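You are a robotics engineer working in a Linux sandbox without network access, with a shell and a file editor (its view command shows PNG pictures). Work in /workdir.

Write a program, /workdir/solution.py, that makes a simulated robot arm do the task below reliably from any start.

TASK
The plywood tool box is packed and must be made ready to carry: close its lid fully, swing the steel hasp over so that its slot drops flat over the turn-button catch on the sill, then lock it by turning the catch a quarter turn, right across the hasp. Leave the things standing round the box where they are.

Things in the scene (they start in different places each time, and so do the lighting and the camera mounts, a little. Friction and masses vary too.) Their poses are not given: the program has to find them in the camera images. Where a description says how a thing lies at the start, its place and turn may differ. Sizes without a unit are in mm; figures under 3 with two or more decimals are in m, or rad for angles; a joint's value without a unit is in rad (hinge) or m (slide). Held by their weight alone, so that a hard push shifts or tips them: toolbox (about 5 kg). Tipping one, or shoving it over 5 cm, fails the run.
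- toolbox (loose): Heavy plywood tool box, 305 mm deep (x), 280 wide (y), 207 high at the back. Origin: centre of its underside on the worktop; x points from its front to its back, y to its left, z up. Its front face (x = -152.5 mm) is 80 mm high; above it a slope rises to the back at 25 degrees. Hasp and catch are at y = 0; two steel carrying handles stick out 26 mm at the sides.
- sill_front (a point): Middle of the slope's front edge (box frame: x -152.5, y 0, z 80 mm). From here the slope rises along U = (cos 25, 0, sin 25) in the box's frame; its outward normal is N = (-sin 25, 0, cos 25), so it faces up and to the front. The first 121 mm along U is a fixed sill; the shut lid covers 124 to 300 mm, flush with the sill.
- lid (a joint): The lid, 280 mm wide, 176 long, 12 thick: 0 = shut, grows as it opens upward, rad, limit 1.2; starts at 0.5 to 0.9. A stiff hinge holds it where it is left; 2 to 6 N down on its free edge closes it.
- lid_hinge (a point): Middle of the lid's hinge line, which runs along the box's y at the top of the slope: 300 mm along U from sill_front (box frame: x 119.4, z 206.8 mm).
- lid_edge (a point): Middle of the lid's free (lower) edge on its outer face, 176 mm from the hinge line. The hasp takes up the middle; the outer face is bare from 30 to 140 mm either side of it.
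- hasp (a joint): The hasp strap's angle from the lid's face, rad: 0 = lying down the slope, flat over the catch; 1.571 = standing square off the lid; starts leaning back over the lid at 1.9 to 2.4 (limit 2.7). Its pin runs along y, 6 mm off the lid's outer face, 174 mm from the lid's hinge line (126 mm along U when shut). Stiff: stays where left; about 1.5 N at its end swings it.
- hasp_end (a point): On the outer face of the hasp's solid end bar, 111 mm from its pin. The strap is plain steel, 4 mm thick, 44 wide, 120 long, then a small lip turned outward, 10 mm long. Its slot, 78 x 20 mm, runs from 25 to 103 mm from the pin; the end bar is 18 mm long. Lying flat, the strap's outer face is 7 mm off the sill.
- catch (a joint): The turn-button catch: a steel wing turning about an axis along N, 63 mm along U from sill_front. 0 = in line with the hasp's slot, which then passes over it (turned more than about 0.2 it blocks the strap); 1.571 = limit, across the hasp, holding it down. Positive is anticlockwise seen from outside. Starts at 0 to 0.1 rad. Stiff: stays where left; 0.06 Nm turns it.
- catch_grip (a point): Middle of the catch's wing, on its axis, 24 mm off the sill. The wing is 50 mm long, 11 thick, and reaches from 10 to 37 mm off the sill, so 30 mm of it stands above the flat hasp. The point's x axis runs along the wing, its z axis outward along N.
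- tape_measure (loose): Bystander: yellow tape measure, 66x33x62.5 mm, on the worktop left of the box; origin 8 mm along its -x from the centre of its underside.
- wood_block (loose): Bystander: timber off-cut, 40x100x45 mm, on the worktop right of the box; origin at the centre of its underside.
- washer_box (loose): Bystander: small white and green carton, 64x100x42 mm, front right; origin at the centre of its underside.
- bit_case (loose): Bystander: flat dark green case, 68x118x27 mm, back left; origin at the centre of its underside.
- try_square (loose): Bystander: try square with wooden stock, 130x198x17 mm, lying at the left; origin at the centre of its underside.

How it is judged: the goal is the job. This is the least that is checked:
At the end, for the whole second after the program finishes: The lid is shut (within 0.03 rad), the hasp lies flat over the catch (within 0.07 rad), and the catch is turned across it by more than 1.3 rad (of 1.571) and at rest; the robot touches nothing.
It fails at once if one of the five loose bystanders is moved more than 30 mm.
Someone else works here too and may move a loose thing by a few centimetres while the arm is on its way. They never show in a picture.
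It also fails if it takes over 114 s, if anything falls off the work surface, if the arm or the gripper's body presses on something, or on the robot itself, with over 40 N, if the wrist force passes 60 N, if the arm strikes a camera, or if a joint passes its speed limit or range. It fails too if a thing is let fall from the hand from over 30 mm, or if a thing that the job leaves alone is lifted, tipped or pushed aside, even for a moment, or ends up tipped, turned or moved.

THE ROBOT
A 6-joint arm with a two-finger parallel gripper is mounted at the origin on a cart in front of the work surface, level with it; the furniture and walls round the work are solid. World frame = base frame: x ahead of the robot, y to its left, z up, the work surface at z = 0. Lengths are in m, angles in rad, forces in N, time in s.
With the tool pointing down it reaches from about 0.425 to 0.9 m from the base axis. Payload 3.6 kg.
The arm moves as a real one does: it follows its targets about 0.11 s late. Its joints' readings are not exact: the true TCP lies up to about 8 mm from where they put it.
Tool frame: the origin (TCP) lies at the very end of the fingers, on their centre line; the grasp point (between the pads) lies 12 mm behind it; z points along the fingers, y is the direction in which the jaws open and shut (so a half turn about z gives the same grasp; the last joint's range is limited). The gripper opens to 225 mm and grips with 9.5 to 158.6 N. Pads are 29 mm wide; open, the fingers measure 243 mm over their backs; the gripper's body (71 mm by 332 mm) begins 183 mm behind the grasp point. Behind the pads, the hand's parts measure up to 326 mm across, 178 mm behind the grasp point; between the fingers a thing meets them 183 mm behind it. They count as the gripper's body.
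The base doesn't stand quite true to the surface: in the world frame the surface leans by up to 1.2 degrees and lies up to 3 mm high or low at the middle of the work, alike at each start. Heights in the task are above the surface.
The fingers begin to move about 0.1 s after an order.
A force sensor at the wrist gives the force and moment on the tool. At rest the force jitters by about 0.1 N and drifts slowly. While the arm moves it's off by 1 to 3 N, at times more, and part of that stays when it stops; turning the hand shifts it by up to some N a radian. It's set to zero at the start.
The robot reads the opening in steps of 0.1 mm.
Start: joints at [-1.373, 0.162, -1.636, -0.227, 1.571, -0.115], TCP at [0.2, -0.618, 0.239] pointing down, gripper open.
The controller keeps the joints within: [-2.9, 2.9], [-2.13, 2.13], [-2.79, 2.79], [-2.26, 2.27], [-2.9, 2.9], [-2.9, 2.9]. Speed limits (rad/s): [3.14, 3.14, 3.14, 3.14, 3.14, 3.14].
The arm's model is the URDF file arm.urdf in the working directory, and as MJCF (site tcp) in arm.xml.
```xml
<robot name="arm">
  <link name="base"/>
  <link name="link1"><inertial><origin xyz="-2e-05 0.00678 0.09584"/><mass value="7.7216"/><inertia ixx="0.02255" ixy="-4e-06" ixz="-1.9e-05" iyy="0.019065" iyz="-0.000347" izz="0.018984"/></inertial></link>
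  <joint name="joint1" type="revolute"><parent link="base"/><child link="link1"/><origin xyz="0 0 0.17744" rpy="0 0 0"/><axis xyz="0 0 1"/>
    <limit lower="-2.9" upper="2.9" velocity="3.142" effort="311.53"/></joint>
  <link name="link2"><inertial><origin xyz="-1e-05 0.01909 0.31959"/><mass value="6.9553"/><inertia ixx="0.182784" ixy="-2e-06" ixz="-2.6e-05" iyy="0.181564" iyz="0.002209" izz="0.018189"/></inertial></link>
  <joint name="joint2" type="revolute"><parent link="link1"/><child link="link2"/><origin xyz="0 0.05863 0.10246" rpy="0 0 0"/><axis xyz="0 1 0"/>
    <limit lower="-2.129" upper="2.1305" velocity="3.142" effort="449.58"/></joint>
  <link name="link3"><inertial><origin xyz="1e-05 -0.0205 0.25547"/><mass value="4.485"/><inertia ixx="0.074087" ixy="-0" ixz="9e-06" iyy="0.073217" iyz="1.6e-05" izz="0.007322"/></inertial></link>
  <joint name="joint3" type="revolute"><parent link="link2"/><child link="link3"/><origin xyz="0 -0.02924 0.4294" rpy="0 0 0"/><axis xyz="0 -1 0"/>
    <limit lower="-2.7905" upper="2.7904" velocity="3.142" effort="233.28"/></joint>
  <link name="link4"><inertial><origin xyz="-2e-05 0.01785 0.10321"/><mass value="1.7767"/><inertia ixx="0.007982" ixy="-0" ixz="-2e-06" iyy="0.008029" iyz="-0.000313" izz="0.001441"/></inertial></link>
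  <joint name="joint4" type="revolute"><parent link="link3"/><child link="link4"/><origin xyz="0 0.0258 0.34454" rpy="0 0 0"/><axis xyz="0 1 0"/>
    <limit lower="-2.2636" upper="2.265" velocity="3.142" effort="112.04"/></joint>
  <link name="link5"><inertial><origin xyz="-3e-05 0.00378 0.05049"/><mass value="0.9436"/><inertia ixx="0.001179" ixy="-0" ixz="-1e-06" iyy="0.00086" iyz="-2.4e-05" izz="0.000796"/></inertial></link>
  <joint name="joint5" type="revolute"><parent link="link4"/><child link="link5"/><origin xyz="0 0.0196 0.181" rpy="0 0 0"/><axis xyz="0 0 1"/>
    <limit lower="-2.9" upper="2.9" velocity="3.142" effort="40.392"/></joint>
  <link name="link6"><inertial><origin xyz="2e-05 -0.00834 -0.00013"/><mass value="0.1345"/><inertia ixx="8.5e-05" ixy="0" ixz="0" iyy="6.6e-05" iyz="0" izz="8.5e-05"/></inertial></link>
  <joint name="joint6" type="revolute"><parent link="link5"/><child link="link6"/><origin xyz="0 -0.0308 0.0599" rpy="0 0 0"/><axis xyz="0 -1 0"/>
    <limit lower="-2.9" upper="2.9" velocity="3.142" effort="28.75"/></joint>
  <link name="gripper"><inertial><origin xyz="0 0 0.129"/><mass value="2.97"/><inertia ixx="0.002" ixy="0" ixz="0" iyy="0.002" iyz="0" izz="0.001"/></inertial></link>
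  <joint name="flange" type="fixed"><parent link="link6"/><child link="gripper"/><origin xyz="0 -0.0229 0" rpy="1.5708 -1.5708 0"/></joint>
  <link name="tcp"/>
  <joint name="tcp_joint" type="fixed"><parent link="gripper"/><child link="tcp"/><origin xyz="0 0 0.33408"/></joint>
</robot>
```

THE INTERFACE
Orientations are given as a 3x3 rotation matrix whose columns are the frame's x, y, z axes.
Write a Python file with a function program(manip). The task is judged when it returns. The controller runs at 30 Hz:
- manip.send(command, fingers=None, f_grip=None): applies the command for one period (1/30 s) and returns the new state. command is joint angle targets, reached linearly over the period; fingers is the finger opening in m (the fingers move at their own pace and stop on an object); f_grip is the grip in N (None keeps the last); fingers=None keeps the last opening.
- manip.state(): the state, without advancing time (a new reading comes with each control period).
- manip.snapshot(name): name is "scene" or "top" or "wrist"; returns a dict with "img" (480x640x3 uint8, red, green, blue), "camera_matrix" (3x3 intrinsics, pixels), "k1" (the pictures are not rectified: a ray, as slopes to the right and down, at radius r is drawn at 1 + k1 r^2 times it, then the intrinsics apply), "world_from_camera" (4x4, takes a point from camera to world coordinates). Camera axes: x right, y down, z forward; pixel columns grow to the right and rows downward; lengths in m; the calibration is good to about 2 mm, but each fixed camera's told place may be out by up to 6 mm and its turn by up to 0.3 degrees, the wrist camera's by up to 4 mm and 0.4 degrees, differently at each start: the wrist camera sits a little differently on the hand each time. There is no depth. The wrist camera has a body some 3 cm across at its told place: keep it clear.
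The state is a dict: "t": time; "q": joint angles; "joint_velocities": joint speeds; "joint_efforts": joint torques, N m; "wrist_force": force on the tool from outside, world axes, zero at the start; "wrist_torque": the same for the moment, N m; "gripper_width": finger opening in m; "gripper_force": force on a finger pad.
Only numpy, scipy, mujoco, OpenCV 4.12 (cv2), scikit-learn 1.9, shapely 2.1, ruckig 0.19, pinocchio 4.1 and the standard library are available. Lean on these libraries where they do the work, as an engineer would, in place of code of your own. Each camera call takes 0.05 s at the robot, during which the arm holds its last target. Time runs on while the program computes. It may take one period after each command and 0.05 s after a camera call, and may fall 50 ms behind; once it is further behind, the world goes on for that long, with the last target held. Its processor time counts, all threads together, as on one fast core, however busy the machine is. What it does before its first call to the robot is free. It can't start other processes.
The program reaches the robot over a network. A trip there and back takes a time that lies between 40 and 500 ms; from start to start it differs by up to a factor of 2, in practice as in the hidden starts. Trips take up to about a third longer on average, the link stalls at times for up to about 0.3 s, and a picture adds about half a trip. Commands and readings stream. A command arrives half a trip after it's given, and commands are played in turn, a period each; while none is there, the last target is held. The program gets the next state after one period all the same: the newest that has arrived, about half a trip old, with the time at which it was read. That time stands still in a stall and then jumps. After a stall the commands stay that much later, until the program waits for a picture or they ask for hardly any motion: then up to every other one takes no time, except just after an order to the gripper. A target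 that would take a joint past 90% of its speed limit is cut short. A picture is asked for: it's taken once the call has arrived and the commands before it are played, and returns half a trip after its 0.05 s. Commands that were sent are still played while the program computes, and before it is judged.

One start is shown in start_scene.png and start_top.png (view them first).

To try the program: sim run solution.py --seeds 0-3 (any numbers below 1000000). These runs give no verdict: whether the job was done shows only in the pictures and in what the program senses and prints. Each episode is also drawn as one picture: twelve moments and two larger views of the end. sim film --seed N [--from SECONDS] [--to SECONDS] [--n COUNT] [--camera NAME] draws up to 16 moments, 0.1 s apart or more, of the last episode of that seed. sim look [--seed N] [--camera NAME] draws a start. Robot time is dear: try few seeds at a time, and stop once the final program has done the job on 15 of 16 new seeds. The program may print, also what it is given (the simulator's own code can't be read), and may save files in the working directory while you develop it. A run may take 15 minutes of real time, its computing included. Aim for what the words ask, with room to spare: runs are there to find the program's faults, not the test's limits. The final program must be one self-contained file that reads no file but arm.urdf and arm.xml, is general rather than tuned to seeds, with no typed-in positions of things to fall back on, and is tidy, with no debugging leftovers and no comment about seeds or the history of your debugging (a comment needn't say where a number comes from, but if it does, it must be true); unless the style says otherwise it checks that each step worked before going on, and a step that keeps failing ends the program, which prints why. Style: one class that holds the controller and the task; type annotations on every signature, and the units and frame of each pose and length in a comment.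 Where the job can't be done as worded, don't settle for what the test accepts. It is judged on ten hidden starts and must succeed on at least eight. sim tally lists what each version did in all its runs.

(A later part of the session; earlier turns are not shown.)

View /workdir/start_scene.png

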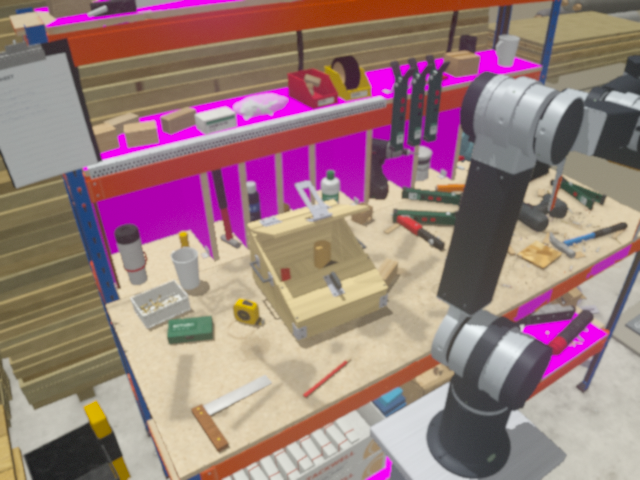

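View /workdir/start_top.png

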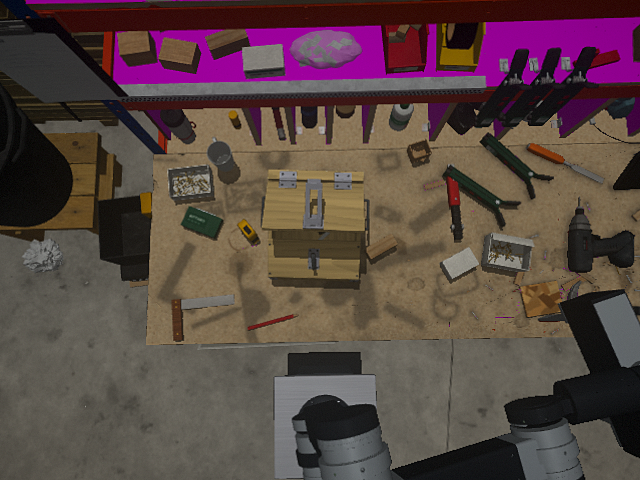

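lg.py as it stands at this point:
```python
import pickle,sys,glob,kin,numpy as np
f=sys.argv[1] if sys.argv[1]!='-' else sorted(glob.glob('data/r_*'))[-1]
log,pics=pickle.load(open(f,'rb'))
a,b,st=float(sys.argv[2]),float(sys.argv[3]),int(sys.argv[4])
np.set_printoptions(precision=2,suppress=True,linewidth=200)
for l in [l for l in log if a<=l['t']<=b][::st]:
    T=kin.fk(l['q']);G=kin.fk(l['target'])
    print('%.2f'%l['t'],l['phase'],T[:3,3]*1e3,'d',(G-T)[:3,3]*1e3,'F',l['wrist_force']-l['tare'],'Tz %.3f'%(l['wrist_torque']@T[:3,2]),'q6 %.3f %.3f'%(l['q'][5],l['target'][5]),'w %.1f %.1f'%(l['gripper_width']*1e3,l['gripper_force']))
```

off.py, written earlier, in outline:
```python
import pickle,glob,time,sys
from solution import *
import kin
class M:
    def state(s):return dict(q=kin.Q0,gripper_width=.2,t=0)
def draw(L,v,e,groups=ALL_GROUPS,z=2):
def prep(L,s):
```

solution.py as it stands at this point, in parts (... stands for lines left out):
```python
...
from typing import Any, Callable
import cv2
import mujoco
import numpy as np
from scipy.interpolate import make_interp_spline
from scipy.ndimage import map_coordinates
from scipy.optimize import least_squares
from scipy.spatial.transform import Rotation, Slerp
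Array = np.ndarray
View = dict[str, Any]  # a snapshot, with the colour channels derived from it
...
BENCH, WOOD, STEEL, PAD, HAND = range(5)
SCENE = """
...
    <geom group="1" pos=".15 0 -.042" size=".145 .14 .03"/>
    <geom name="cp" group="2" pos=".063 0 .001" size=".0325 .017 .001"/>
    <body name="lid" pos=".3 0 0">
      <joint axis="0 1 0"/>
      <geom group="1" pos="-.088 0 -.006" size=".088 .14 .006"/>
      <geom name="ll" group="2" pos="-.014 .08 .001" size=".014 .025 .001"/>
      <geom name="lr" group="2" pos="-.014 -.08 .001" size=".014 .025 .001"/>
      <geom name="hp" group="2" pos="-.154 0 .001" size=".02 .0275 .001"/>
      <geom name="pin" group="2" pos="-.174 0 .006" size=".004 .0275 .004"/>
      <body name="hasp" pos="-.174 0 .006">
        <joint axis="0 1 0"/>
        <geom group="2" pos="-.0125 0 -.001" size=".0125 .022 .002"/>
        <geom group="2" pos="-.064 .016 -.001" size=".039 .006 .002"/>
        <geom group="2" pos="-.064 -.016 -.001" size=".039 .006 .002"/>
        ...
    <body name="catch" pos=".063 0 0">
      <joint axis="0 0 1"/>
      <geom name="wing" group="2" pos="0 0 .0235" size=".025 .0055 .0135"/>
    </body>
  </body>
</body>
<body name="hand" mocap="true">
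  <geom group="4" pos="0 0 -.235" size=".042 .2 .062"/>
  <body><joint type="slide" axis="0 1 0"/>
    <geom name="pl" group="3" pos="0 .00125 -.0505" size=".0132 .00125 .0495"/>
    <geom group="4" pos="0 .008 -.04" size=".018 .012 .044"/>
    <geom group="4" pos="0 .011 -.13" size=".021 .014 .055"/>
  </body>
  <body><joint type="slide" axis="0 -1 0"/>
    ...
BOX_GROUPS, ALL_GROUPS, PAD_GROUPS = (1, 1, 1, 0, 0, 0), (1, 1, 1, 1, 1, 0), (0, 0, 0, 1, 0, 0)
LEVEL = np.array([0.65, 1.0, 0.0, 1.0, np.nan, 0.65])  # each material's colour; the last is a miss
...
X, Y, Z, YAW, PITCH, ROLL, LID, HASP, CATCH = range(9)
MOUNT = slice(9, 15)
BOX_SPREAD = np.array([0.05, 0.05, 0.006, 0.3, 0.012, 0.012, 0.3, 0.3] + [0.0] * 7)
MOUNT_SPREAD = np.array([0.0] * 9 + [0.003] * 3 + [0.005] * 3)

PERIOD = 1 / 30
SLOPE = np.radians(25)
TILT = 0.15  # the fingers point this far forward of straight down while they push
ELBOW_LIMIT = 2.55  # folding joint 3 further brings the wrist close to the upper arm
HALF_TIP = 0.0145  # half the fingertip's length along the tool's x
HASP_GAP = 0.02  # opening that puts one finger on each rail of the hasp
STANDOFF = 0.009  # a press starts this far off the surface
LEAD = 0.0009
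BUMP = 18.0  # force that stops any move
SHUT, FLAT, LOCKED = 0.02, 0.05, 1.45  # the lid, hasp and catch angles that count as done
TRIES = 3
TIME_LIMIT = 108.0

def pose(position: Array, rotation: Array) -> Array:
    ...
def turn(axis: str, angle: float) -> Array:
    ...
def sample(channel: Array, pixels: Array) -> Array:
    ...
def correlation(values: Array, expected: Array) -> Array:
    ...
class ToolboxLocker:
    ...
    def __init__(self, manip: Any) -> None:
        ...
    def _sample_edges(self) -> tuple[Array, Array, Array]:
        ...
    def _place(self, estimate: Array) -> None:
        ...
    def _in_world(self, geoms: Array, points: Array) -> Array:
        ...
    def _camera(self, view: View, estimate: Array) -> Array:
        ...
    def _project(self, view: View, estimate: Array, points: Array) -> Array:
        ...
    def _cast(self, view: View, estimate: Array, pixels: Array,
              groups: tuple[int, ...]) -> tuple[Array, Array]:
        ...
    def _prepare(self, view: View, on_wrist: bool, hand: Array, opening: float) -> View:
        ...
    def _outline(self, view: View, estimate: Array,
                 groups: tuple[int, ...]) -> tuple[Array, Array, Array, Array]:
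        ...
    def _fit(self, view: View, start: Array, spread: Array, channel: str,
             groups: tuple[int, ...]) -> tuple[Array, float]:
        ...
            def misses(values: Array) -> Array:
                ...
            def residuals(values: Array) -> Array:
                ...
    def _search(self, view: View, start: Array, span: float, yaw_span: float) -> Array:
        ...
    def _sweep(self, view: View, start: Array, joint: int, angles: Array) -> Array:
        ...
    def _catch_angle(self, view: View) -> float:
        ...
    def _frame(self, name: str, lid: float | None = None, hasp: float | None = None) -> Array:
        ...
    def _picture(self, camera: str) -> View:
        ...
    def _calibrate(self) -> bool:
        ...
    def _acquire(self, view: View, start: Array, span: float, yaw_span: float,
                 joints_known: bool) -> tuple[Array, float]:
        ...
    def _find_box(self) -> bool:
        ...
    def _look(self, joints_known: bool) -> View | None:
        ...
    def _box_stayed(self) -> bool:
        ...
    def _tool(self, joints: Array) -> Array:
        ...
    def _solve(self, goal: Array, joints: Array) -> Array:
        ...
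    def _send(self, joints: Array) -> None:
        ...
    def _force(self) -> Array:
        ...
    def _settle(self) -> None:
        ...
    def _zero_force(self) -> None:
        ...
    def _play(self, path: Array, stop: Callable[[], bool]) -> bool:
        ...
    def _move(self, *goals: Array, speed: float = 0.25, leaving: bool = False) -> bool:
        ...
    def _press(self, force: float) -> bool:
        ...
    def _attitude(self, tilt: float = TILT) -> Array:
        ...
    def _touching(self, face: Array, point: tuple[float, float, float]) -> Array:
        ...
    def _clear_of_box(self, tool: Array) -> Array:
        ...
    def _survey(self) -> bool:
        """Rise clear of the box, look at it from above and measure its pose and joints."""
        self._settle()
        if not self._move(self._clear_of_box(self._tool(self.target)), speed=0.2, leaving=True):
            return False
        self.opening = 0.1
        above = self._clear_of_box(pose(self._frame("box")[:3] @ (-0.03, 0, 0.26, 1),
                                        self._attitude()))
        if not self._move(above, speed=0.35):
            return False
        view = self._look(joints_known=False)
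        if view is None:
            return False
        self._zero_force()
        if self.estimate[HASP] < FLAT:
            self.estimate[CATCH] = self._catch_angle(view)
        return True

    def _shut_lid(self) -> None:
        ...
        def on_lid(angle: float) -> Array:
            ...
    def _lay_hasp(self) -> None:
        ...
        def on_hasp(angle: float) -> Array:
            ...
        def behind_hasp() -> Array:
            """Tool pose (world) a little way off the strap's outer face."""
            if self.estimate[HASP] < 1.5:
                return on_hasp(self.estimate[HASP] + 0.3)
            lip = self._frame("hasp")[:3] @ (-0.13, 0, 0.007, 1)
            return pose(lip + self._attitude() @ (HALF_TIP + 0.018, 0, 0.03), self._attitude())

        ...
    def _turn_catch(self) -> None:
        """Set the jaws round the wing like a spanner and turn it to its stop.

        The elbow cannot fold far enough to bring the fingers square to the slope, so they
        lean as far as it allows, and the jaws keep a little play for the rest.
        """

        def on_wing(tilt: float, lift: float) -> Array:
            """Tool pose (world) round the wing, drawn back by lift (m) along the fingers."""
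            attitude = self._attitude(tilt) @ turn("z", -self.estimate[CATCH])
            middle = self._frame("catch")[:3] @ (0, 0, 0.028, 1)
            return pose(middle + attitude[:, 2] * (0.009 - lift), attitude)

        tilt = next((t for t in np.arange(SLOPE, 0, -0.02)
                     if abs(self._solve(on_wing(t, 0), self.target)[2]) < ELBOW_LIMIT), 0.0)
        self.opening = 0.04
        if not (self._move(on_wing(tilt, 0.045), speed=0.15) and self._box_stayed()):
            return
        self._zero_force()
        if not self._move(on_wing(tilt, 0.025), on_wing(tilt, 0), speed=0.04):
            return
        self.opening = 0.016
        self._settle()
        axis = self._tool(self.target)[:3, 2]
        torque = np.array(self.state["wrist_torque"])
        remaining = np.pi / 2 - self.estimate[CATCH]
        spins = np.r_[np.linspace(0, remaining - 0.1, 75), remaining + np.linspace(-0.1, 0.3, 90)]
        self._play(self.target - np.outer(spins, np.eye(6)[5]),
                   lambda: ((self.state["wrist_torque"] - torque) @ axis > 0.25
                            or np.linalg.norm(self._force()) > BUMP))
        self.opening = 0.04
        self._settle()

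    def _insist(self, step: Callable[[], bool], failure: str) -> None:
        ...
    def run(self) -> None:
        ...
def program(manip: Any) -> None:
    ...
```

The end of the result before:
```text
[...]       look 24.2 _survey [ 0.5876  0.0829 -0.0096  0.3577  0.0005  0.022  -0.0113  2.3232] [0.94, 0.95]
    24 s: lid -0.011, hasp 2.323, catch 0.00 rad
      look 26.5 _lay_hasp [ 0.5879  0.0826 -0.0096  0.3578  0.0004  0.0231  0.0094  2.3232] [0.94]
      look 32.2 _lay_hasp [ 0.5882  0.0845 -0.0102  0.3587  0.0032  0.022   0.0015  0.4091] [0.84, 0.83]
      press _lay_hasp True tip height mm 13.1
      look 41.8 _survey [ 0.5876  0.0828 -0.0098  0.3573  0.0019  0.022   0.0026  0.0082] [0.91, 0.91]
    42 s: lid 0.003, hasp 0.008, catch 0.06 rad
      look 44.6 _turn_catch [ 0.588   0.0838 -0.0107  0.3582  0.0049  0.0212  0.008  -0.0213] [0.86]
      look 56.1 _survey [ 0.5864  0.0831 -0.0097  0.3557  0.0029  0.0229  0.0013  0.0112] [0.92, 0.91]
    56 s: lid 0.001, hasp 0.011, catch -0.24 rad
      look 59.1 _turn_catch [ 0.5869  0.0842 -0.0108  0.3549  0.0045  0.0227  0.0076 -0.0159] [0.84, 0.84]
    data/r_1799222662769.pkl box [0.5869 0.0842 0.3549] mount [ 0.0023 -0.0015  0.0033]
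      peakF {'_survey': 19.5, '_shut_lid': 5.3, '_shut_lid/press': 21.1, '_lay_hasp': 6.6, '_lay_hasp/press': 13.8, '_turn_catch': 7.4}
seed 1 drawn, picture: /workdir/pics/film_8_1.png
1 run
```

```bash
cd /workdir; python lg.py - 44 54 5; python lg.py - 59.5 61 3; cat > pv.py <<'E'
from off import *
f=sys.argv[1] if sys.argv[1]!='-' else sorted(glob.glob('data/r_*'))[-1]
log,pics=pickle.load(open(f,'rb'));L=ToolboxLocker(M())
I=[draw(L,prep(L,p),p['after'],z=1) if 'after' in p else p['img'] for p in pics[2:]];I+=[I[0]*0]*(-len(I)%3)
cv2.imwrite('a.png',np.vstack([np.hstack(I[i:i+3]) for i in range(0,len(I),3)])[...,::-1])
E
python pv.py -
```

View /workdir/a.png

```text
44.00 _turn_catch [482.07  40.13 157.79] d [-0.28  0.1  -0.15] F [-0.06 -0.    0.03] Tz -0.116 q6 -0.558 -0.558 w 40.0 0.0
44.87 _turn_catch [481.83  40.21 157.67] d [ 0.28  0.2  -1.5 ] F [-0.03 -0.02 -0.07] Tz -0.117 q6 -0.558 -0.558 w 40.0 0.0
45.04 _turn_catch [481.83  40.2  157.67] d [ 1.19  0.73 -5.67] F [ 0.    0.05 -0.04] Tz -0.118 q6 -0.558 -0.557 w 40.0 0.0
45.21 _turn_catch [481.85  40.21 157.69] d [  2.55   1.51 -12.04] F [-0.08  0.   -0.45] Tz -0.123 q6 -0.558 -0.555 w 40.0 0.0
45.36 _turn_catch [482.73  40.08 158.09] d [  3.34   2.6  -20.12] F [-0.65  0.48  1.57] Tz -0.129 q6 -0.558 -0.552 w 40.0 0.0
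45.51 _turn_catch [483.69  39.93 154.49] d [  3.92   3.34 -24.67] F [-0.76 -0.14  0.3 ] Tz -0.133 q6 -0.558 -0.550 w 40.0 0.0
45.69 _turn_catch [484.81  40.4  146.29] d [  4.18   3.38 -23.88] F [-0.54 -0.41 -0.32] Tz -0.127 q6 -0.558 -0.549 w 40.0 0.0
45.87 _turn_catch [486.32  42.25 137.89] d [  3.73   1.93 -21.16] F [-0.17 -0.5  -0.02] Tz -0.126 q6 -0.555 -0.547 w 40.0 0.0
46.03 _turn_catch [487.74  43.56 129.59] d [  2.91   0.84 -16.06] F [0.09 0.19 0.  ] Tz -0.123 q6 -0.552 -0.546 w 40.0 0.0
46.18 _turn_catch [488.94  44.33 122.9 ] d [ 1.81  0.1  -9.92] F [-0.39  0.05 -0.77] Tz -0.136 q6 -0.549 -0.546 w 40.0 0.0
46.33 _turn_catch [489.92  44.86 117.61] d [ 0.83 -0.43 -4.62] F [-0.46  0.31 -0.33] Tz -0.124 q6 -0.548 -0.546 w 40.0 0.0
46.51 _turn_catch [490.58  44.77 113.88] d [ 0.17 -0.34 -0.89] F [-0.55  0.17  0.01] Tz -0.112 q6 -0.547 -0.546 w 40.0 0.0
46.67 _turn_catch [490.78  44.61 113.05] d [-0.03 -0.18 -0.07] F [-0.26  0.25 -0.08] Tz -0.102 q6 -0.546 -0.546 w 37.1 0.0
46.88 _turn_catch [490.8   44.51 113.05] d [-0.05 -0.07 -0.06] F [-0.21 -0.01  0.  ] Tz -0.120 q6 -0.546 -0.546 w 17.3 0.0
47.03 _turn_catch [490.8   44.47 113.05] d [-0.04 -0.03 -0.06] F [-0.25  0.09 -0.03] Tz -0.106 q6 -0.546 -0.623 w 16.1 0.0
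47.21 _turn_catch [490.81  44.45 113.06] d [-0.06 -0.02 -0.07] F [-0.22 -0.08  0.07] Tz -0.120 q6 -0.546 -0.718 w 15.9 0.0
47.32 _turn_catch [490.8   44.44 113.06] d [-0.05 -0.01 -0.07] F [-0.17 -0.02  0.06] Tz -0.113 q6 -0.546 -0.813 w 15.9 0.0
47.53 _turn_catch [490.8   44.44 113.05] d [-0.05  0.   -0.06] F [0.38 0.52 0.76] Tz -0.129 q6 -0.618 -0.909 w 15.9 0.0
47.70 _turn_catch [490.81  44.44 113.06] d [-0.06 -0.01 -0.08] F [-1.08  0.7  -0.42] Tz -0.140 q6 -0.712 -1.004 w 15.9 0.0
47.87 _turn_catch [490.78  43.98 113.04] d [-0.03  0.45 -0.05] F [ 0.84 -1.58  1.23] Tz -0.051 q6 -0.807 -1.099 w 16.1 2.5
48.03 _turn_catch [490.86  43.81 113.11] d [-0.11  0.63 -0.12] F [ 0.3  -1.98  1.33] Tz -0.025 q6 -0.902 -1.195 w 16.1 3.0
48.20 _turn_catch [490.89  43.68 113.15] d [-0.14  0.76 -0.16] F [ 3.   -1.83  1.75] Tz -0.031 q6 -0.997 -1.290 w 16.1 3.5
48.38 _turn_catch [491.    43.56 113.25] d [-0.25  0.88 -0.26] F [ 1.16 -2.5   1.75] Tz -0.027 q6 -1.091 -1.385 w 16.1 3.5
48.53 _turn_catch [491.11  43.46 113.36] d [-0.36  0.97 -0.37] F [ 2.15 -3.15  1.64] Tz -0.025 q6 -1.179 -1.481 w 16.1 3.4
48.67 _turn_catch [491.13  43.44 113.38] d [-0.38  1.   -0.39] F [ 2.57 -3.74  1.23] Tz -0.032 q6 -1.259 -1.576 w 16.1 3.7
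48.83 _turn_catch [491.14  43.45 113.38] d [-0.39  0.99 -0.39] F [ 2.68 -2.43  2.6 ] Tz -0.033 q6 -1.345 -1.671 w 16.1 3.8
49.03 _turn_catch [491.25  43.43 113.49] d [-0.5   1.01 -0.5 ] F [ 2.65 -3.02  2.14] Tz -0.022 q6 -1.464 -1.767 w 16.1 3.7
49.19 _turn_catch [491.35  43.42 113.57] d [-0.6   1.01 -0.58] F [ 3.67 -3.39  0.91] Tz -0.022 q6 -1.555 -1.862 w 16.1 3.9
49.36 _turn_catch [491.48  43.4  113.69] d [-0.73  1.03 -0.71] F [ 4.4  -2.76  0.84] Tz -0.006 q6 -1.650 -1.957 w 16.2 4.4
49.52 _turn_catch [491.56  43.41 113.76] d [-0.81  1.02 -0.77] F [ 3.59 -2.44  0.84] Tz -0.019 q6 -1.745 -1.975 w 16.1 4.0
49.70 _turn_catch [491.62  43.43 113.83] d [-0.87  1.   -0.84] F [ 6.52 -2.06  2.38] Tz -0.015 q6 -1.846 -1.998 w 16.2 5.7
49.87 _turn_catch [491.68  43.45 113.88] d [-0.93  0.99 -0.89] F [ 5.33 -0.33  3.27] Tz -0.030 q6 -1.933 -2.020 w 16.2 5.5
50.02 _turn_catch [491.69  43.45 113.88] d [-0.94  0.98 -0.89] F [6.11 0.1  3.29] Tz -0.012 q6 -1.963 -2.043 w 16.2 6.0
50.19 _turn_catch [491.69  43.45 113.89] d [-0.94  0.98 -0.9 ] F [ 4.69 -0.08  3.78] Tz -0.017 q6 -1.986 -2.065 w 16.2 5.5
50.36 _turn_catch [491.69  43.46 113.89] d [-0.94  0.97 -0.9 ] F [ 5.19 -0.52  4.23] Tz -0.024 q6 -2.009 -2.088 w 16.2 5.8
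50.52 _turn_catch [491.77  43.46 113.95] d [-1.01  0.97 -0.96] F [5.01 0.52 2.29] Tz -0.000 q6 -2.031 -2.110 w 16.2 5.2
50.70 _turn_catch [491.77  43.46 113.96] d [-1.02  0.97 -0.97] F [5.67 0.49 2.48] Tz -0.018 q6 -2.055 -2.132 w 16.2 5.6
50.88 _turn_catch [491.76  43.46 113.95] d [-1.01  0.98 -0.96] F [6.08 0.25 1.85] Tz 0.028 q6 -2.078 -2.155 w 16.2 5.5
51.03 _turn_catch [491.78  43.44 113.96] d [-1.03  1.   -0.98] F [ 5.63 -0.58  1.45] Tz 0.144 q6 -2.100 -2.177 w 16.2 8.1
51.20 _turn_catch [491.76  43.4  113.95] d [-0.44  0.48 -0.42] F [ 5.39 -1.39  1.24] Tz 0.253 q6 -2.122 -2.134 w 16.4 9.9
51.33 _turn_catch [491.74  43.39 113.93] d [0.04 0.05 0.04] F [ 3.81 -2.84  1.87] Tz 0.289 q6 -2.140 -2.100 w 16.7 10.2
51.52 _turn_catch [491.73  43.36 113.92] d [0.05 0.07 0.04] F [ 2.71 -4.07  1.33] Tz 0.315 q6 -2.161 -2.100 w 17.3 10.5
51.69 _turn_catch [491.81  43.39 113.98] d [-0.03  0.05 -0.02] F [ 0.29 -2.51 -1.16] Tz 0.189 q6 -2.139 -2.100 w 16.7 9.7
51.87 _turn_catch [491.8   43.42 113.97] d [-0.02  0.01 -0.01] F [-5.63 -0.22 -0.78] Tz -0.097 q6 -2.105 -2.100 w 17.2 0.2
52.03 _turn_catch [491.81  43.43 113.98] d [-0.03  0.   -0.02] F [-5.81  0.38 -0.86] Tz -0.113 q6 -2.100 -2.100 w 35.9 0.0
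52.20 _survey [491.8   43.43 113.98] d [-0.69 -0.22  3.43] F [-5.84  0.32 -1.21] Tz -0.106 q6 -2.100 -2.100 w 39.9 0.0
52.37 _survey [491.81  43.42 113.99] d [-4.43 -1.54 23.16] F [-5.8   0.43 -1.16] Tz -0.115 q6 -2.100 -2.105 w 40.0 0.0
52.54 _survey [491.8   43.43 113.98] d [-10.46  -3.69  55.1 ] F [-5.79  0.26 -1.14] Tz -0.106 q6 -2.100 -2.112 w 40.0 0.0
52.71 _survey [486.67  44.13 114.36] d [-11.96  -6.73  89.7 ] F [-7.55  0.5  -4.32] Tz -0.113 q6 -2.100 -2.120 w 40.0 0.0
52.86 _survey [483.09  44.26 131.2 ] d [-13.68  -8.74 100.87] F [-5.67  1.37 -1.26] Tz -0.095 q6 -2.100 -2.127 w 40.0 0.0
52.98 _survey [479.46  42.84 151.61] d [-12.51  -8.2   93.48] F [-4.64  1.73 -2.04] Tz -0.114 q6 -2.100 -2.130 w 40.0 0.0
53.20 _survey [472.16  39.12 196.06] d [-3.42 -3.85 49.49] F [-5.48 -0.5  -1.29] Tz -0.112 q6 -2.111 -2.096 w 40.0 0.0
53.38 _survey [467.34  36.69 224.73] d [ 8.72  1.18 21.11] F [-6.88 -0.63  1.7 ] Tz -0.106 q6 -2.118 -1.960 w 40.0 0.0
53.52 _survey [465.03  35.58 236.68] d [23.03  6.52  9.66] F [-6.56  0.71 -0.52] Tz -0.119 q6 -2.122 -1.739 w 40.0 0.0
53.70 _survey [467.12  35.35 243.21] d [36.18 12.14  3.76] F [-4.76  0.87 -1.22] Tz -0.147 q6 -2.107 -1.462 w 49.4 0.0
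53.87 _survey [471.71  37.6  244.38] d [48.24 15.77  3.27] F [-6.01 -0.23 -2.12] Tz -0.148 q6 -1.989 -1.163 w 71.3 0.0
59.53 _turn_catch [480.75  40.55 157.93] d [ 0.57  0.37 -2.73] F [-0.07 -0.04 -0.01] Tz -0.113 q6 -0.256 -0.255 w 40.0 0.0
59.62 _turn_catch [480.75  40.55 157.93] d [ 1.12  0.73 -5.46] F [-0.02  0.19 -0.03] Tz -0.117 q6 -0.256 -0.254 w 40.0 0.0
59.67 _turn_catch [480.74  40.55 157.92] d [ 1.86  1.2  -8.94] F [-0.05  0.1  -0.08] Tz -0.106 q6 -0.256 -0.252 w 40.0 0.0
59.80 _turn_catch [480.89  40.53 158.03] d [  2.57   1.76 -13.15] F [-0.48  0.12  0.27] Tz -0.114 q6 -0.256 -0.251 w 40.0 0.0
59.93 _turn_catch [481.62  40.42 158.4 ] d [  2.77   2.48 -18.05] F [ 0.1  -0.28  0.  ] Tz -0.098 q6 -0.256 -0.249 w 40.0 0.0
60.02 _turn_catch [482.32  40.31 157.46] d [  3.02   3.1  -21.88] F [-0.39  0.21  0.68] Tz -0.127 q6 -0.255 -0.247 w 40.0 0.0
60.13 _turn_catch [482.74  40.25 153.62] d [  3.51   3.5  -22.88] F [-1.01 -0.01 -0.18] Tz -0.131 q6 -0.253 -0.246 w 40.0 0.0
60.22 _turn_catch [483.17  40.34 149.98] d [  3.94   3.72 -23.83] F [-0.24 -0.8  -0.41] Tz -0.104 q6 -0.252 -0.245 w 40.0 0.0
60.33 _turn_catch [483.82  41.31 145.36] d [  4.07   3.04 -23.39] F [ 0.18 -0.17 -0.36] Tz -0.106 q6 -0.250 -0.244 w 40.0 0.0
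60.42 _turn_catch [484.57  42.38 141.16] d [  3.98   2.21 -22.75] F [-0.61 -0.37 -1.27] Tz -0.107 q6 -0.249 -0.243 w 40.0 0.0
```

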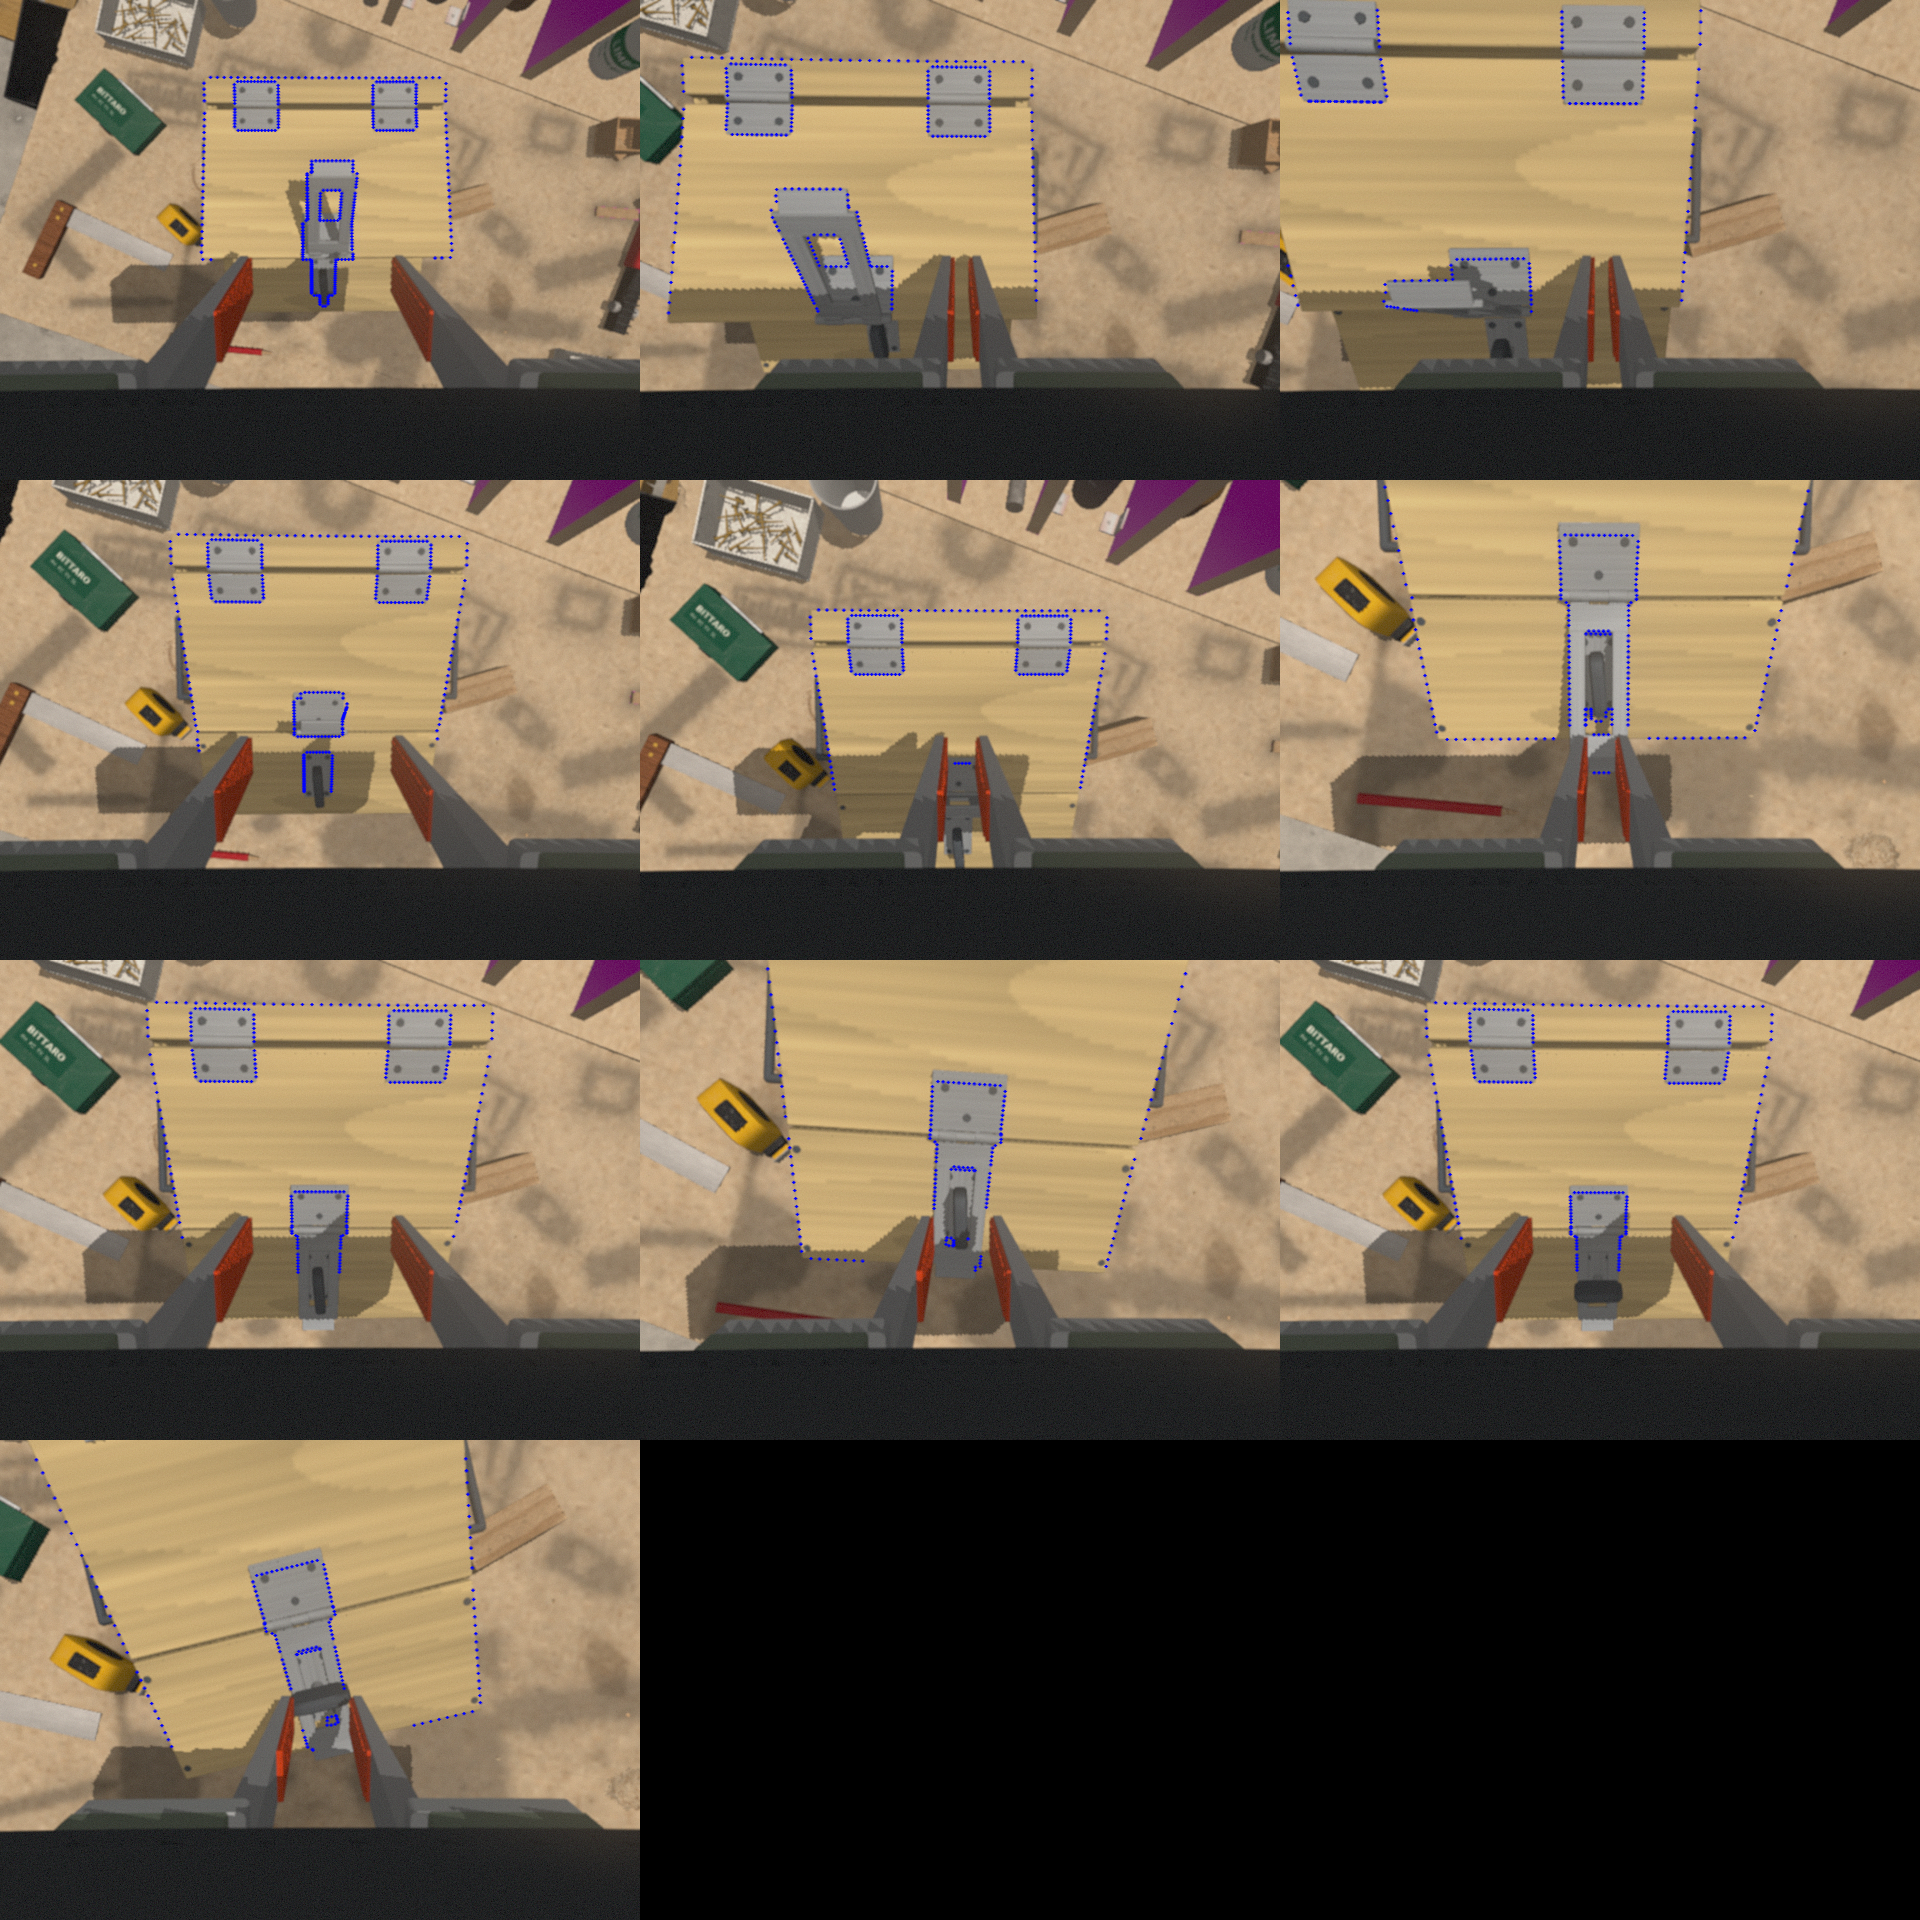

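```bash
cd /workdir; python - <<'E'
s=open('solution.py').read()
for a,b in [('pos="0 0 -.235" size=".042 .2 .062"','pos="0 0 -.237" size=".0355 .2 .05"'),
('pos="-.154 0 .001" size=".02 .0275','pos="-.15 0 .001" size=".024 .0275'),
('(-0.03, 0, 0.26, 1)','(-0.08, 0, 0.26, 1)'),
('''            lip = self._frame("hasp")[:3]''','''            lip = self._frame("hasp", hasp=max(self.estimate[HASP], 2.4))[:3]'''),
('''        self.opening = 0.04
        if not (self._move(on_wing''','''        self.opening = 0.065  # wider than the wing is long
        if not (self._move(on_wing'''),
('STANDOFF = 0.009','STANDOFF = 0.012'),
]:
    assert a in s,a
    s=s.replace(a,b)
open('solution.py','w').write(s)
E
cat > ca.py <<'E'
from off import *
L=ToolboxLocker(M());ims=[]
for f in sys.argv[1:]:
  log,pics=pickle.load(open(f,'rb'))
  for p in pics[2:]:
    v=prep(L,p)
    if 'after' not in p: continue
    e,q=L._fit(v,p['after'],BOX_SPREAD,'yellow',ALL_GROUPS);L.estimate=e
    m,qm=L._fit(v,np.zeros(15),MOUNT_SPREAD,'red',PAD_GROUPS)
    print(p['phase'],e[:8],round(q,2),'catch %.2f'%L._catch_angle(v) if e[HASP]<.1 else '', 'w %.3f'%p['st']['gripper_width'],m[9:12],round(qm,2))
E
python ca.py data/r_1799222662769.pkl
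```

```text
_survey [ 0.5876  0.0824 -0.0102  0.3573 -0.0002  0.0211  0.6237  2.1312] 0.95  w 0.100 [ 0.0027 -0.0012  0.003 ] 0.98
_shut_lid [ 0.5874  0.0828 -0.009   0.3551  0.0006  0.0181  0.6179  2.1369] 0.97  w 0.010 [ 0.0028 -0.0001  0.0009] 1.0
_shut_lid [ 0.5876  0.0841 -0.0092  0.3566 -0.0023  0.024   0.1659  2.1211] 0.92  w 0.010 [ 0.0026 -0.0004  0.0008] 1.0
_survey [ 0.5879  0.0827 -0.0098  0.358  -0.0004  0.0205 -0.0085  2.418 ] 0.91  w 0.100 [ 0.0027 -0.0014  0.0029] 1.0
_lay_hasp [ 0.5876  0.0824 -0.0095  0.358   0.0023  0.0228  0.0142  2.3232] 0.95  w 0.020 [ 0.0025 -0.0007  0.0013] 0.99
_lay_hasp [ 0.5881  0.0844 -0.0105  0.3589  0.0051  0.0217  0.0055  0.3913] 0.91  w 0.020 [ 0.0025 -0.0006  0.0013] 0.99
_survey [ 0.5872  0.0827 -0.0095  0.3577  0.0036  0.0226  0.0018 -0.0042] 0.97 catch 0.06 w 0.100 [ 0.0025 -0.0012  0.0028] 0.98
_turn_catch [ 0.588   0.0838 -0.0107  0.358   0.0075  0.0208  0.0101 -0.0029] 0.95 catch 0.12 w 0.040 [ 0.0026 -0.0013  0.0023] 1.0
_survey [ 0.5857  0.0829 -0.009   0.3563  0.0065  0.0239 -0.0021  0.009 ] 0.91 catch 1.53 w 0.100 [ 0.0024 -0.0012  0.0029] 0.98
_turn_catch [ 0.5869  0.0842 -0.0106  0.3548  0.0068  0.0221  0.0076 -0.001 ] 0.93 catch 1.50 w 0.040 [ 0.0027 -0.0011  0.0019] 1.0
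```

```bash
cd /workdir; sed -i 's/hasp=max(self.estimate\[HASP\], 2.4))/hasp=2.4)/' solution.py; (cat solution.py; echo VERBOSE=True; cat devtail.py) > dev.py; sim run dev.py --seeds 2-5
```

```text
seed 2: ran (60.86 s, 2.1 s of it while the program computed)
  peaks (forces smoothed over 0.04 s; joint_speed as a share of its limit): {'wrist_N': 17.6, 'joint_speed': 0.57}
  printed:
      look 6.8 _survey [ 0.625  -0.0264 -0.0131 -0.2431  0.0069  0.0138  0.7533  2.24  ] [0.98, 0.98]
    7 s: lid 0.753, hasp 2.240, catch 0.00 rad
      look 10.2 _shut_lid [ 0.6247 -0.0264 -0.0117 -0.2428  0.0115  0.0154  0.741   2.2642] [0.97]
      look 13.4 _shut_lid [ 0.6248 -0.026  -0.0107 -0.2408  0.0098  0.0163  0.1585  2.2814] [0.92]
      press _shut_lid True tip height mm 3.5
      look 25.3 _survey [ 0.6252 -0.0258 -0.0126 -0.2442  0.009   0.0147 -0.0025  2.287 ] [0.96, 0.96]
    25 s: lid -0.003, hasp 2.287, catch 0.00 rad
      look 27.8 _lay_hasp [ 0.6241 -0.0262 -0.0108 -0.2432  0.0136  0.0128  0.0018  2.287 ] [0.96]
      look 33.6 _lay_hasp [ 0.6257 -0.0257 -0.0114 -0.244   0.0085  0.0126  0.0027  0.3645] [0.97]
      press _lay_hasp True tip height mm 13.2
      look 44.2 _survey [ 0.6248 -0.026  -0.0128 -0.2443  0.0107  0.012   0.0083  0.0027] [0.95, 0.95]
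    44 s: lid 0.008, hasp 0.003, catch 0.03 rad
      look 47.0 _turn_catch [ 0.6256 -0.0257 -0.0122 -0.2438  0.0125  0.0133  0.0054 -0.0033] [0.98]
      look 59.0 _survey [ 0.6244 -0.0254 -0.0126 -0.2456  0.011   0.0133  0.0043  0.0065] [0.92, 0.93]
    59 s: lid 0.004, hasp 0.007, catch 1.56 rad
    DONE
    data/r_1799222757457.pkl box [ 0.6244 -0.0254 -0.2456] mount [-0.0005 -0.0024  0.0021]
      peakF {'_survey': 17.6, '_shut_lid': 4.5, '_shut_lid/press': 15.7, '_lay_hasp': 6.5, '_lay_hasp/press': 12.6, '_turn_catch': 9.2}
seed 3: ran (54.04 s, 2.2 s of it while the program computed)
  peaks (forces smoothed over 0.04 s; joint_speed as a share of its limit): {'wrist_N': 16.71, 'joint_speed': 0.61}
  printed:
      look 6.1 _survey [ 0.5671 -0.0389 -0.0137  0.1598  0.003   0.0246  0.5427  2.1316] [0.95, 0.95]
    6 s: lid 0.543, hasp 2.132, catch 0.00 rad
      look 9.6 _shut_lid [ 0.5662 -0.0393 -0.0114  0.1584  0.0072  0.0227  0.5357  2.1283] [0.96]
      look 12.1 _shut_lid [ 0.5666 -0.0392 -0.011   0.1593  0.005   0.0236  0.162   2.1273] [0.9]
      press _shut_lid True tip height mm 3.5
      look 22.4 _survey [ 0.5669 -0.0394 -0.0128  0.1614  0.0044  0.0234 -0.0096  2.139 ] [0.97, 0.97]
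    22 s: lid -0.010, hasp 2.139, catch 0.00 rad
      look 24.6 _lay_hasp [ 0.5671 -0.0404 -0.0117  0.1618  0.0038  0.0235  0.007   2.1321] [0.96]
      look 30.0 _lay_hasp [ 0.5682 -0.0386 -0.0129  0.1604  0.0069  0.0254  0.0047  0.3851] [0.9]
      press _lay_hasp True tip height mm 13.4
      look 39.4 _survey [ 0.5671 -0.0394 -0.0132  0.1605  0.0062  0.0241  0.0042  0.0088] [0.95, 0.95]
    39 s: lid 0.004, hasp 0.009, catch 0.09 rad
      look 41.7 _turn_catch [ 0.5678 -0.039  -0.0132  0.1612  0.0078  0.0239  0.0041  0.0127] [0.97]
      look 52.2 _survey [ 0.5662 -0.0391 -0.0132  0.1581  0.007   0.0238  0.0085 -0.0053] [0.91, 0.91]
    52 s: lid 0.009, hasp -0.005, catch 1.56 rad
    DONE
    data/r_1799222753445.pkl box [ 0.5662 -0.0391  0.1581] mount [ 0.0001 -0.0003  0.0048]
      peakF {'_survey': 16.3, '_shut_lid': 4.3, '_shut_lid/press': 17.6, '_lay_hasp': 5.6, '_lay_hasp/press': 13.5, '_turn_catch': 14.0}
seed 4: ran (53.68 s, 2.0 s of it while the program computed)
  peaks (forces smoothed over 0.04 s; joint_speed as a share of its limit): {'wrist_N': 17.46, 'joint_speed': 0.57}
  printed:
      look 6.4 _survey [ 0.623   0.0399 -0.0124 -0.1723  0.0119  0.0152  0.7504  2.0863] [0.96, 0.96]
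    6 s: lid 0.750, hasp 2.086, catch 0.00 rad
      look 9.5 _shut_lid [ 0.623   0.0402 -0.0095 -0.173   0.0164  0.0192  0.7399  2.1054] [0.93]
      look 12.4 _shut_lid [ 0.6232  0.0395 -0.0097 -0.1715  0.0144  0.0157  0.1674  2.1099] [0.94]
      press _shut_lid True tip height mm 3.6
      look 22.5 _survey [ 0.6232  0.0403 -0.0115 -0.1747  0.0114  0.0156 -0.0108  2.1159] [0.96, 0.96]
    22 s: lid -0.011, hasp 2.116, catch 0.00 rad
      look 24.6 _lay_hasp [ 0.6245  0.0398 -0.0111 -0.1724  0.0076  0.0173  0.0149  2.1048] [0.95]
      look 30.0 _lay_hasp [ 0.6251  0.0403 -0.0106 -0.1746  0.0066  0.0148 -0.0062  0.44  ] [0.96]
      press _lay_hasp True tip height mm 13.8
      look 38.0 _survey [ 0.6233  0.0404 -0.0117 -0.174   0.0126  0.016  -0.001   0.0227] [0.96, 0.96]
    38 s: lid -0.001, hasp 0.023, catch 0.09 rad
      look 40.6 _turn_catch [ 0.6244  0.0401 -0.0115 -0.1745  0.0158  0.0138  0.0032  0.0057] [0.97]
      look 51.9 _survey [ 0.6226  0.0407 -0.0118 -0.1774  0.0137  0.0126  0.0026  0.0135] [0.94, 0.94]
    52 s: lid 0.003, hasp 0.014, catch 1.56 rad
    DONE
    data/r_1799222754770.pkl box [ 0.6226  0.0407 -0.1774] mount [-0.      0.0012  0.0005]
      peakF {'_survey': 16.8, '_shut_lid': 4.5, '_shut_lid/press': 18.6, '_lay_hasp': 9.5, '_lay_hasp/press': 12.5, '_turn_catch': 12.2}
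seed 5: ran (102.22 s, 2.97 s of it while the program computed)
  peaks (forces smoothed over 0.04 s; joint_speed as a share of its limit): {'wrist_N': 22.63, 'joint_speed': 0.58}
  printed:
      look 6.3 _survey [ 0.5865  0.0436 -0.0117 -0.1388  0.0103  0.0175  0.527   2.0993] [0.96, 0.96]
    6 s: lid 0.527, hasp 2.099, catch 0.00 rad
      look 9.5 _shut_lid [ 0.5864  0.0432 -0.0096 -0.1355  0.0128  0.0203  0.5176  2.1068] [0.91]
      look 11.9 _shut_lid [ 0.5867  0.0425 -0.0097 -0.1367  0.0092  0.0165  0.1631  2.1147] [0.94]
      press _shut_lid True tip height mm 3.9
      look 22.1 _survey [ 0.5869  0.0436 -0.0114 -0.1379  0.0081  0.0176 -0.0036  2.1193] [0.94, 0.94]
    22 s: lid -0.004, hasp 2.119, catch 0.00 rad
      look 24.3 _lay_hasp [ 0.5872  0.0432 -0.0107 -0.1349  0.0072  0.0191  0.0154  2.1038] [0.96]
      look 31.8 _lay_hasp [ 0.5822  0.044  -0.0103 -0.1359  0.0077  0.0135  0.0176  0.561 ] [0.92]
      BUMP _lay_hasp 32.5583 [ 9.9695 -1.6469 -1.812 ]
      look 36.0 _survey [ 0.576   0.0451 -0.0117 -0.1358  0.0097  0.0163  0.0317  0.431 ] [0.92, 0.93]
    36 s: lid 0.032, hasp 0.431, catch 0.00 rad
      look 39.1 _shut_lid [ 0.5764  0.0441 -0.0098 -0.1342  0.0082  0.0163  0.0292  0.3958] [0.95]
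      press _shut_lid True tip height mm 4.1
      look 48.7 _survey [ 0.5764  0.0451 -0.0114 -0.1363  0.0085  0.0159  0.0028  0.4619] [0.94, 0.94]
    49 s: lid 0.003, hasp 0.462, catch 0.00 rad
      look 50.8 _lay_hasp [ 0.5772  0.045  -0.011  -0.1351  0.0075  0.0155  0.0027  0.4152] [0.96]
      press _lay_hasp False tip height mm 20.5
      look 74.3 _survey [ 0.5729  0.0453 -0.0112 -0.1328  0.0096  0.0157 -0.0016  0.0888] [0.94, 0.95]
    74 s: lid -0.002, hasp 0.089, catch 0.00 rad
      look 76.4 _lay_hasp [ 0.5739  0.0449 -0.0113 -0.1327  0.0091  0.0134  0.0049  0.0631] [0.95]
      press _lay_hasp True tip height mm 14.1
      look 87.1 _survey [ 0.5729  0.0452 -0.0111 -0.1331  0.0108  0.0149 -0.0016  0.0241] [0.93, 0.93]
    87 s: lid -0.002, hasp 0.024, catch 0.09 rad
      look 89.6 _turn_catch [ 0.5733  0.0453 -0.0109 -0.1314  0.0134  0.0148  0.0062 -0.003 ] [0.95]
      look 100.4 _survey [ 0.5726  0.0454 -0.0112 -0.1327  0.012   0.0158  0.0023  0.0103] [0.92, 0.92]
    100 s: lid 0.002, hasp 0.010, catch 1.56 rad
    DONE
    data/r_1799222790685.pkl box [ 0.5726  0.0454 -0.1327] mount [-0.0003  0.003   0.0025]
      peakF {'_survey': 20.4, '_shut_lid': 4.4, '_shut_lid/press': 23.5, '_lay_hasp': 18.0, '_lay_hasp/press': 14.6, '_turn_catch': 16.6}
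seed 2 drawn, picture: /workdir/pics/film_12_2.png
seed 3 drawn, picture: /workdir/pics/film_12_3.png
seed 4 drawn, picture: /workdir/pics/film_12_4.png
seed 5 drawn, picture: /workdir/pics/film_12_5.png
4 run
```

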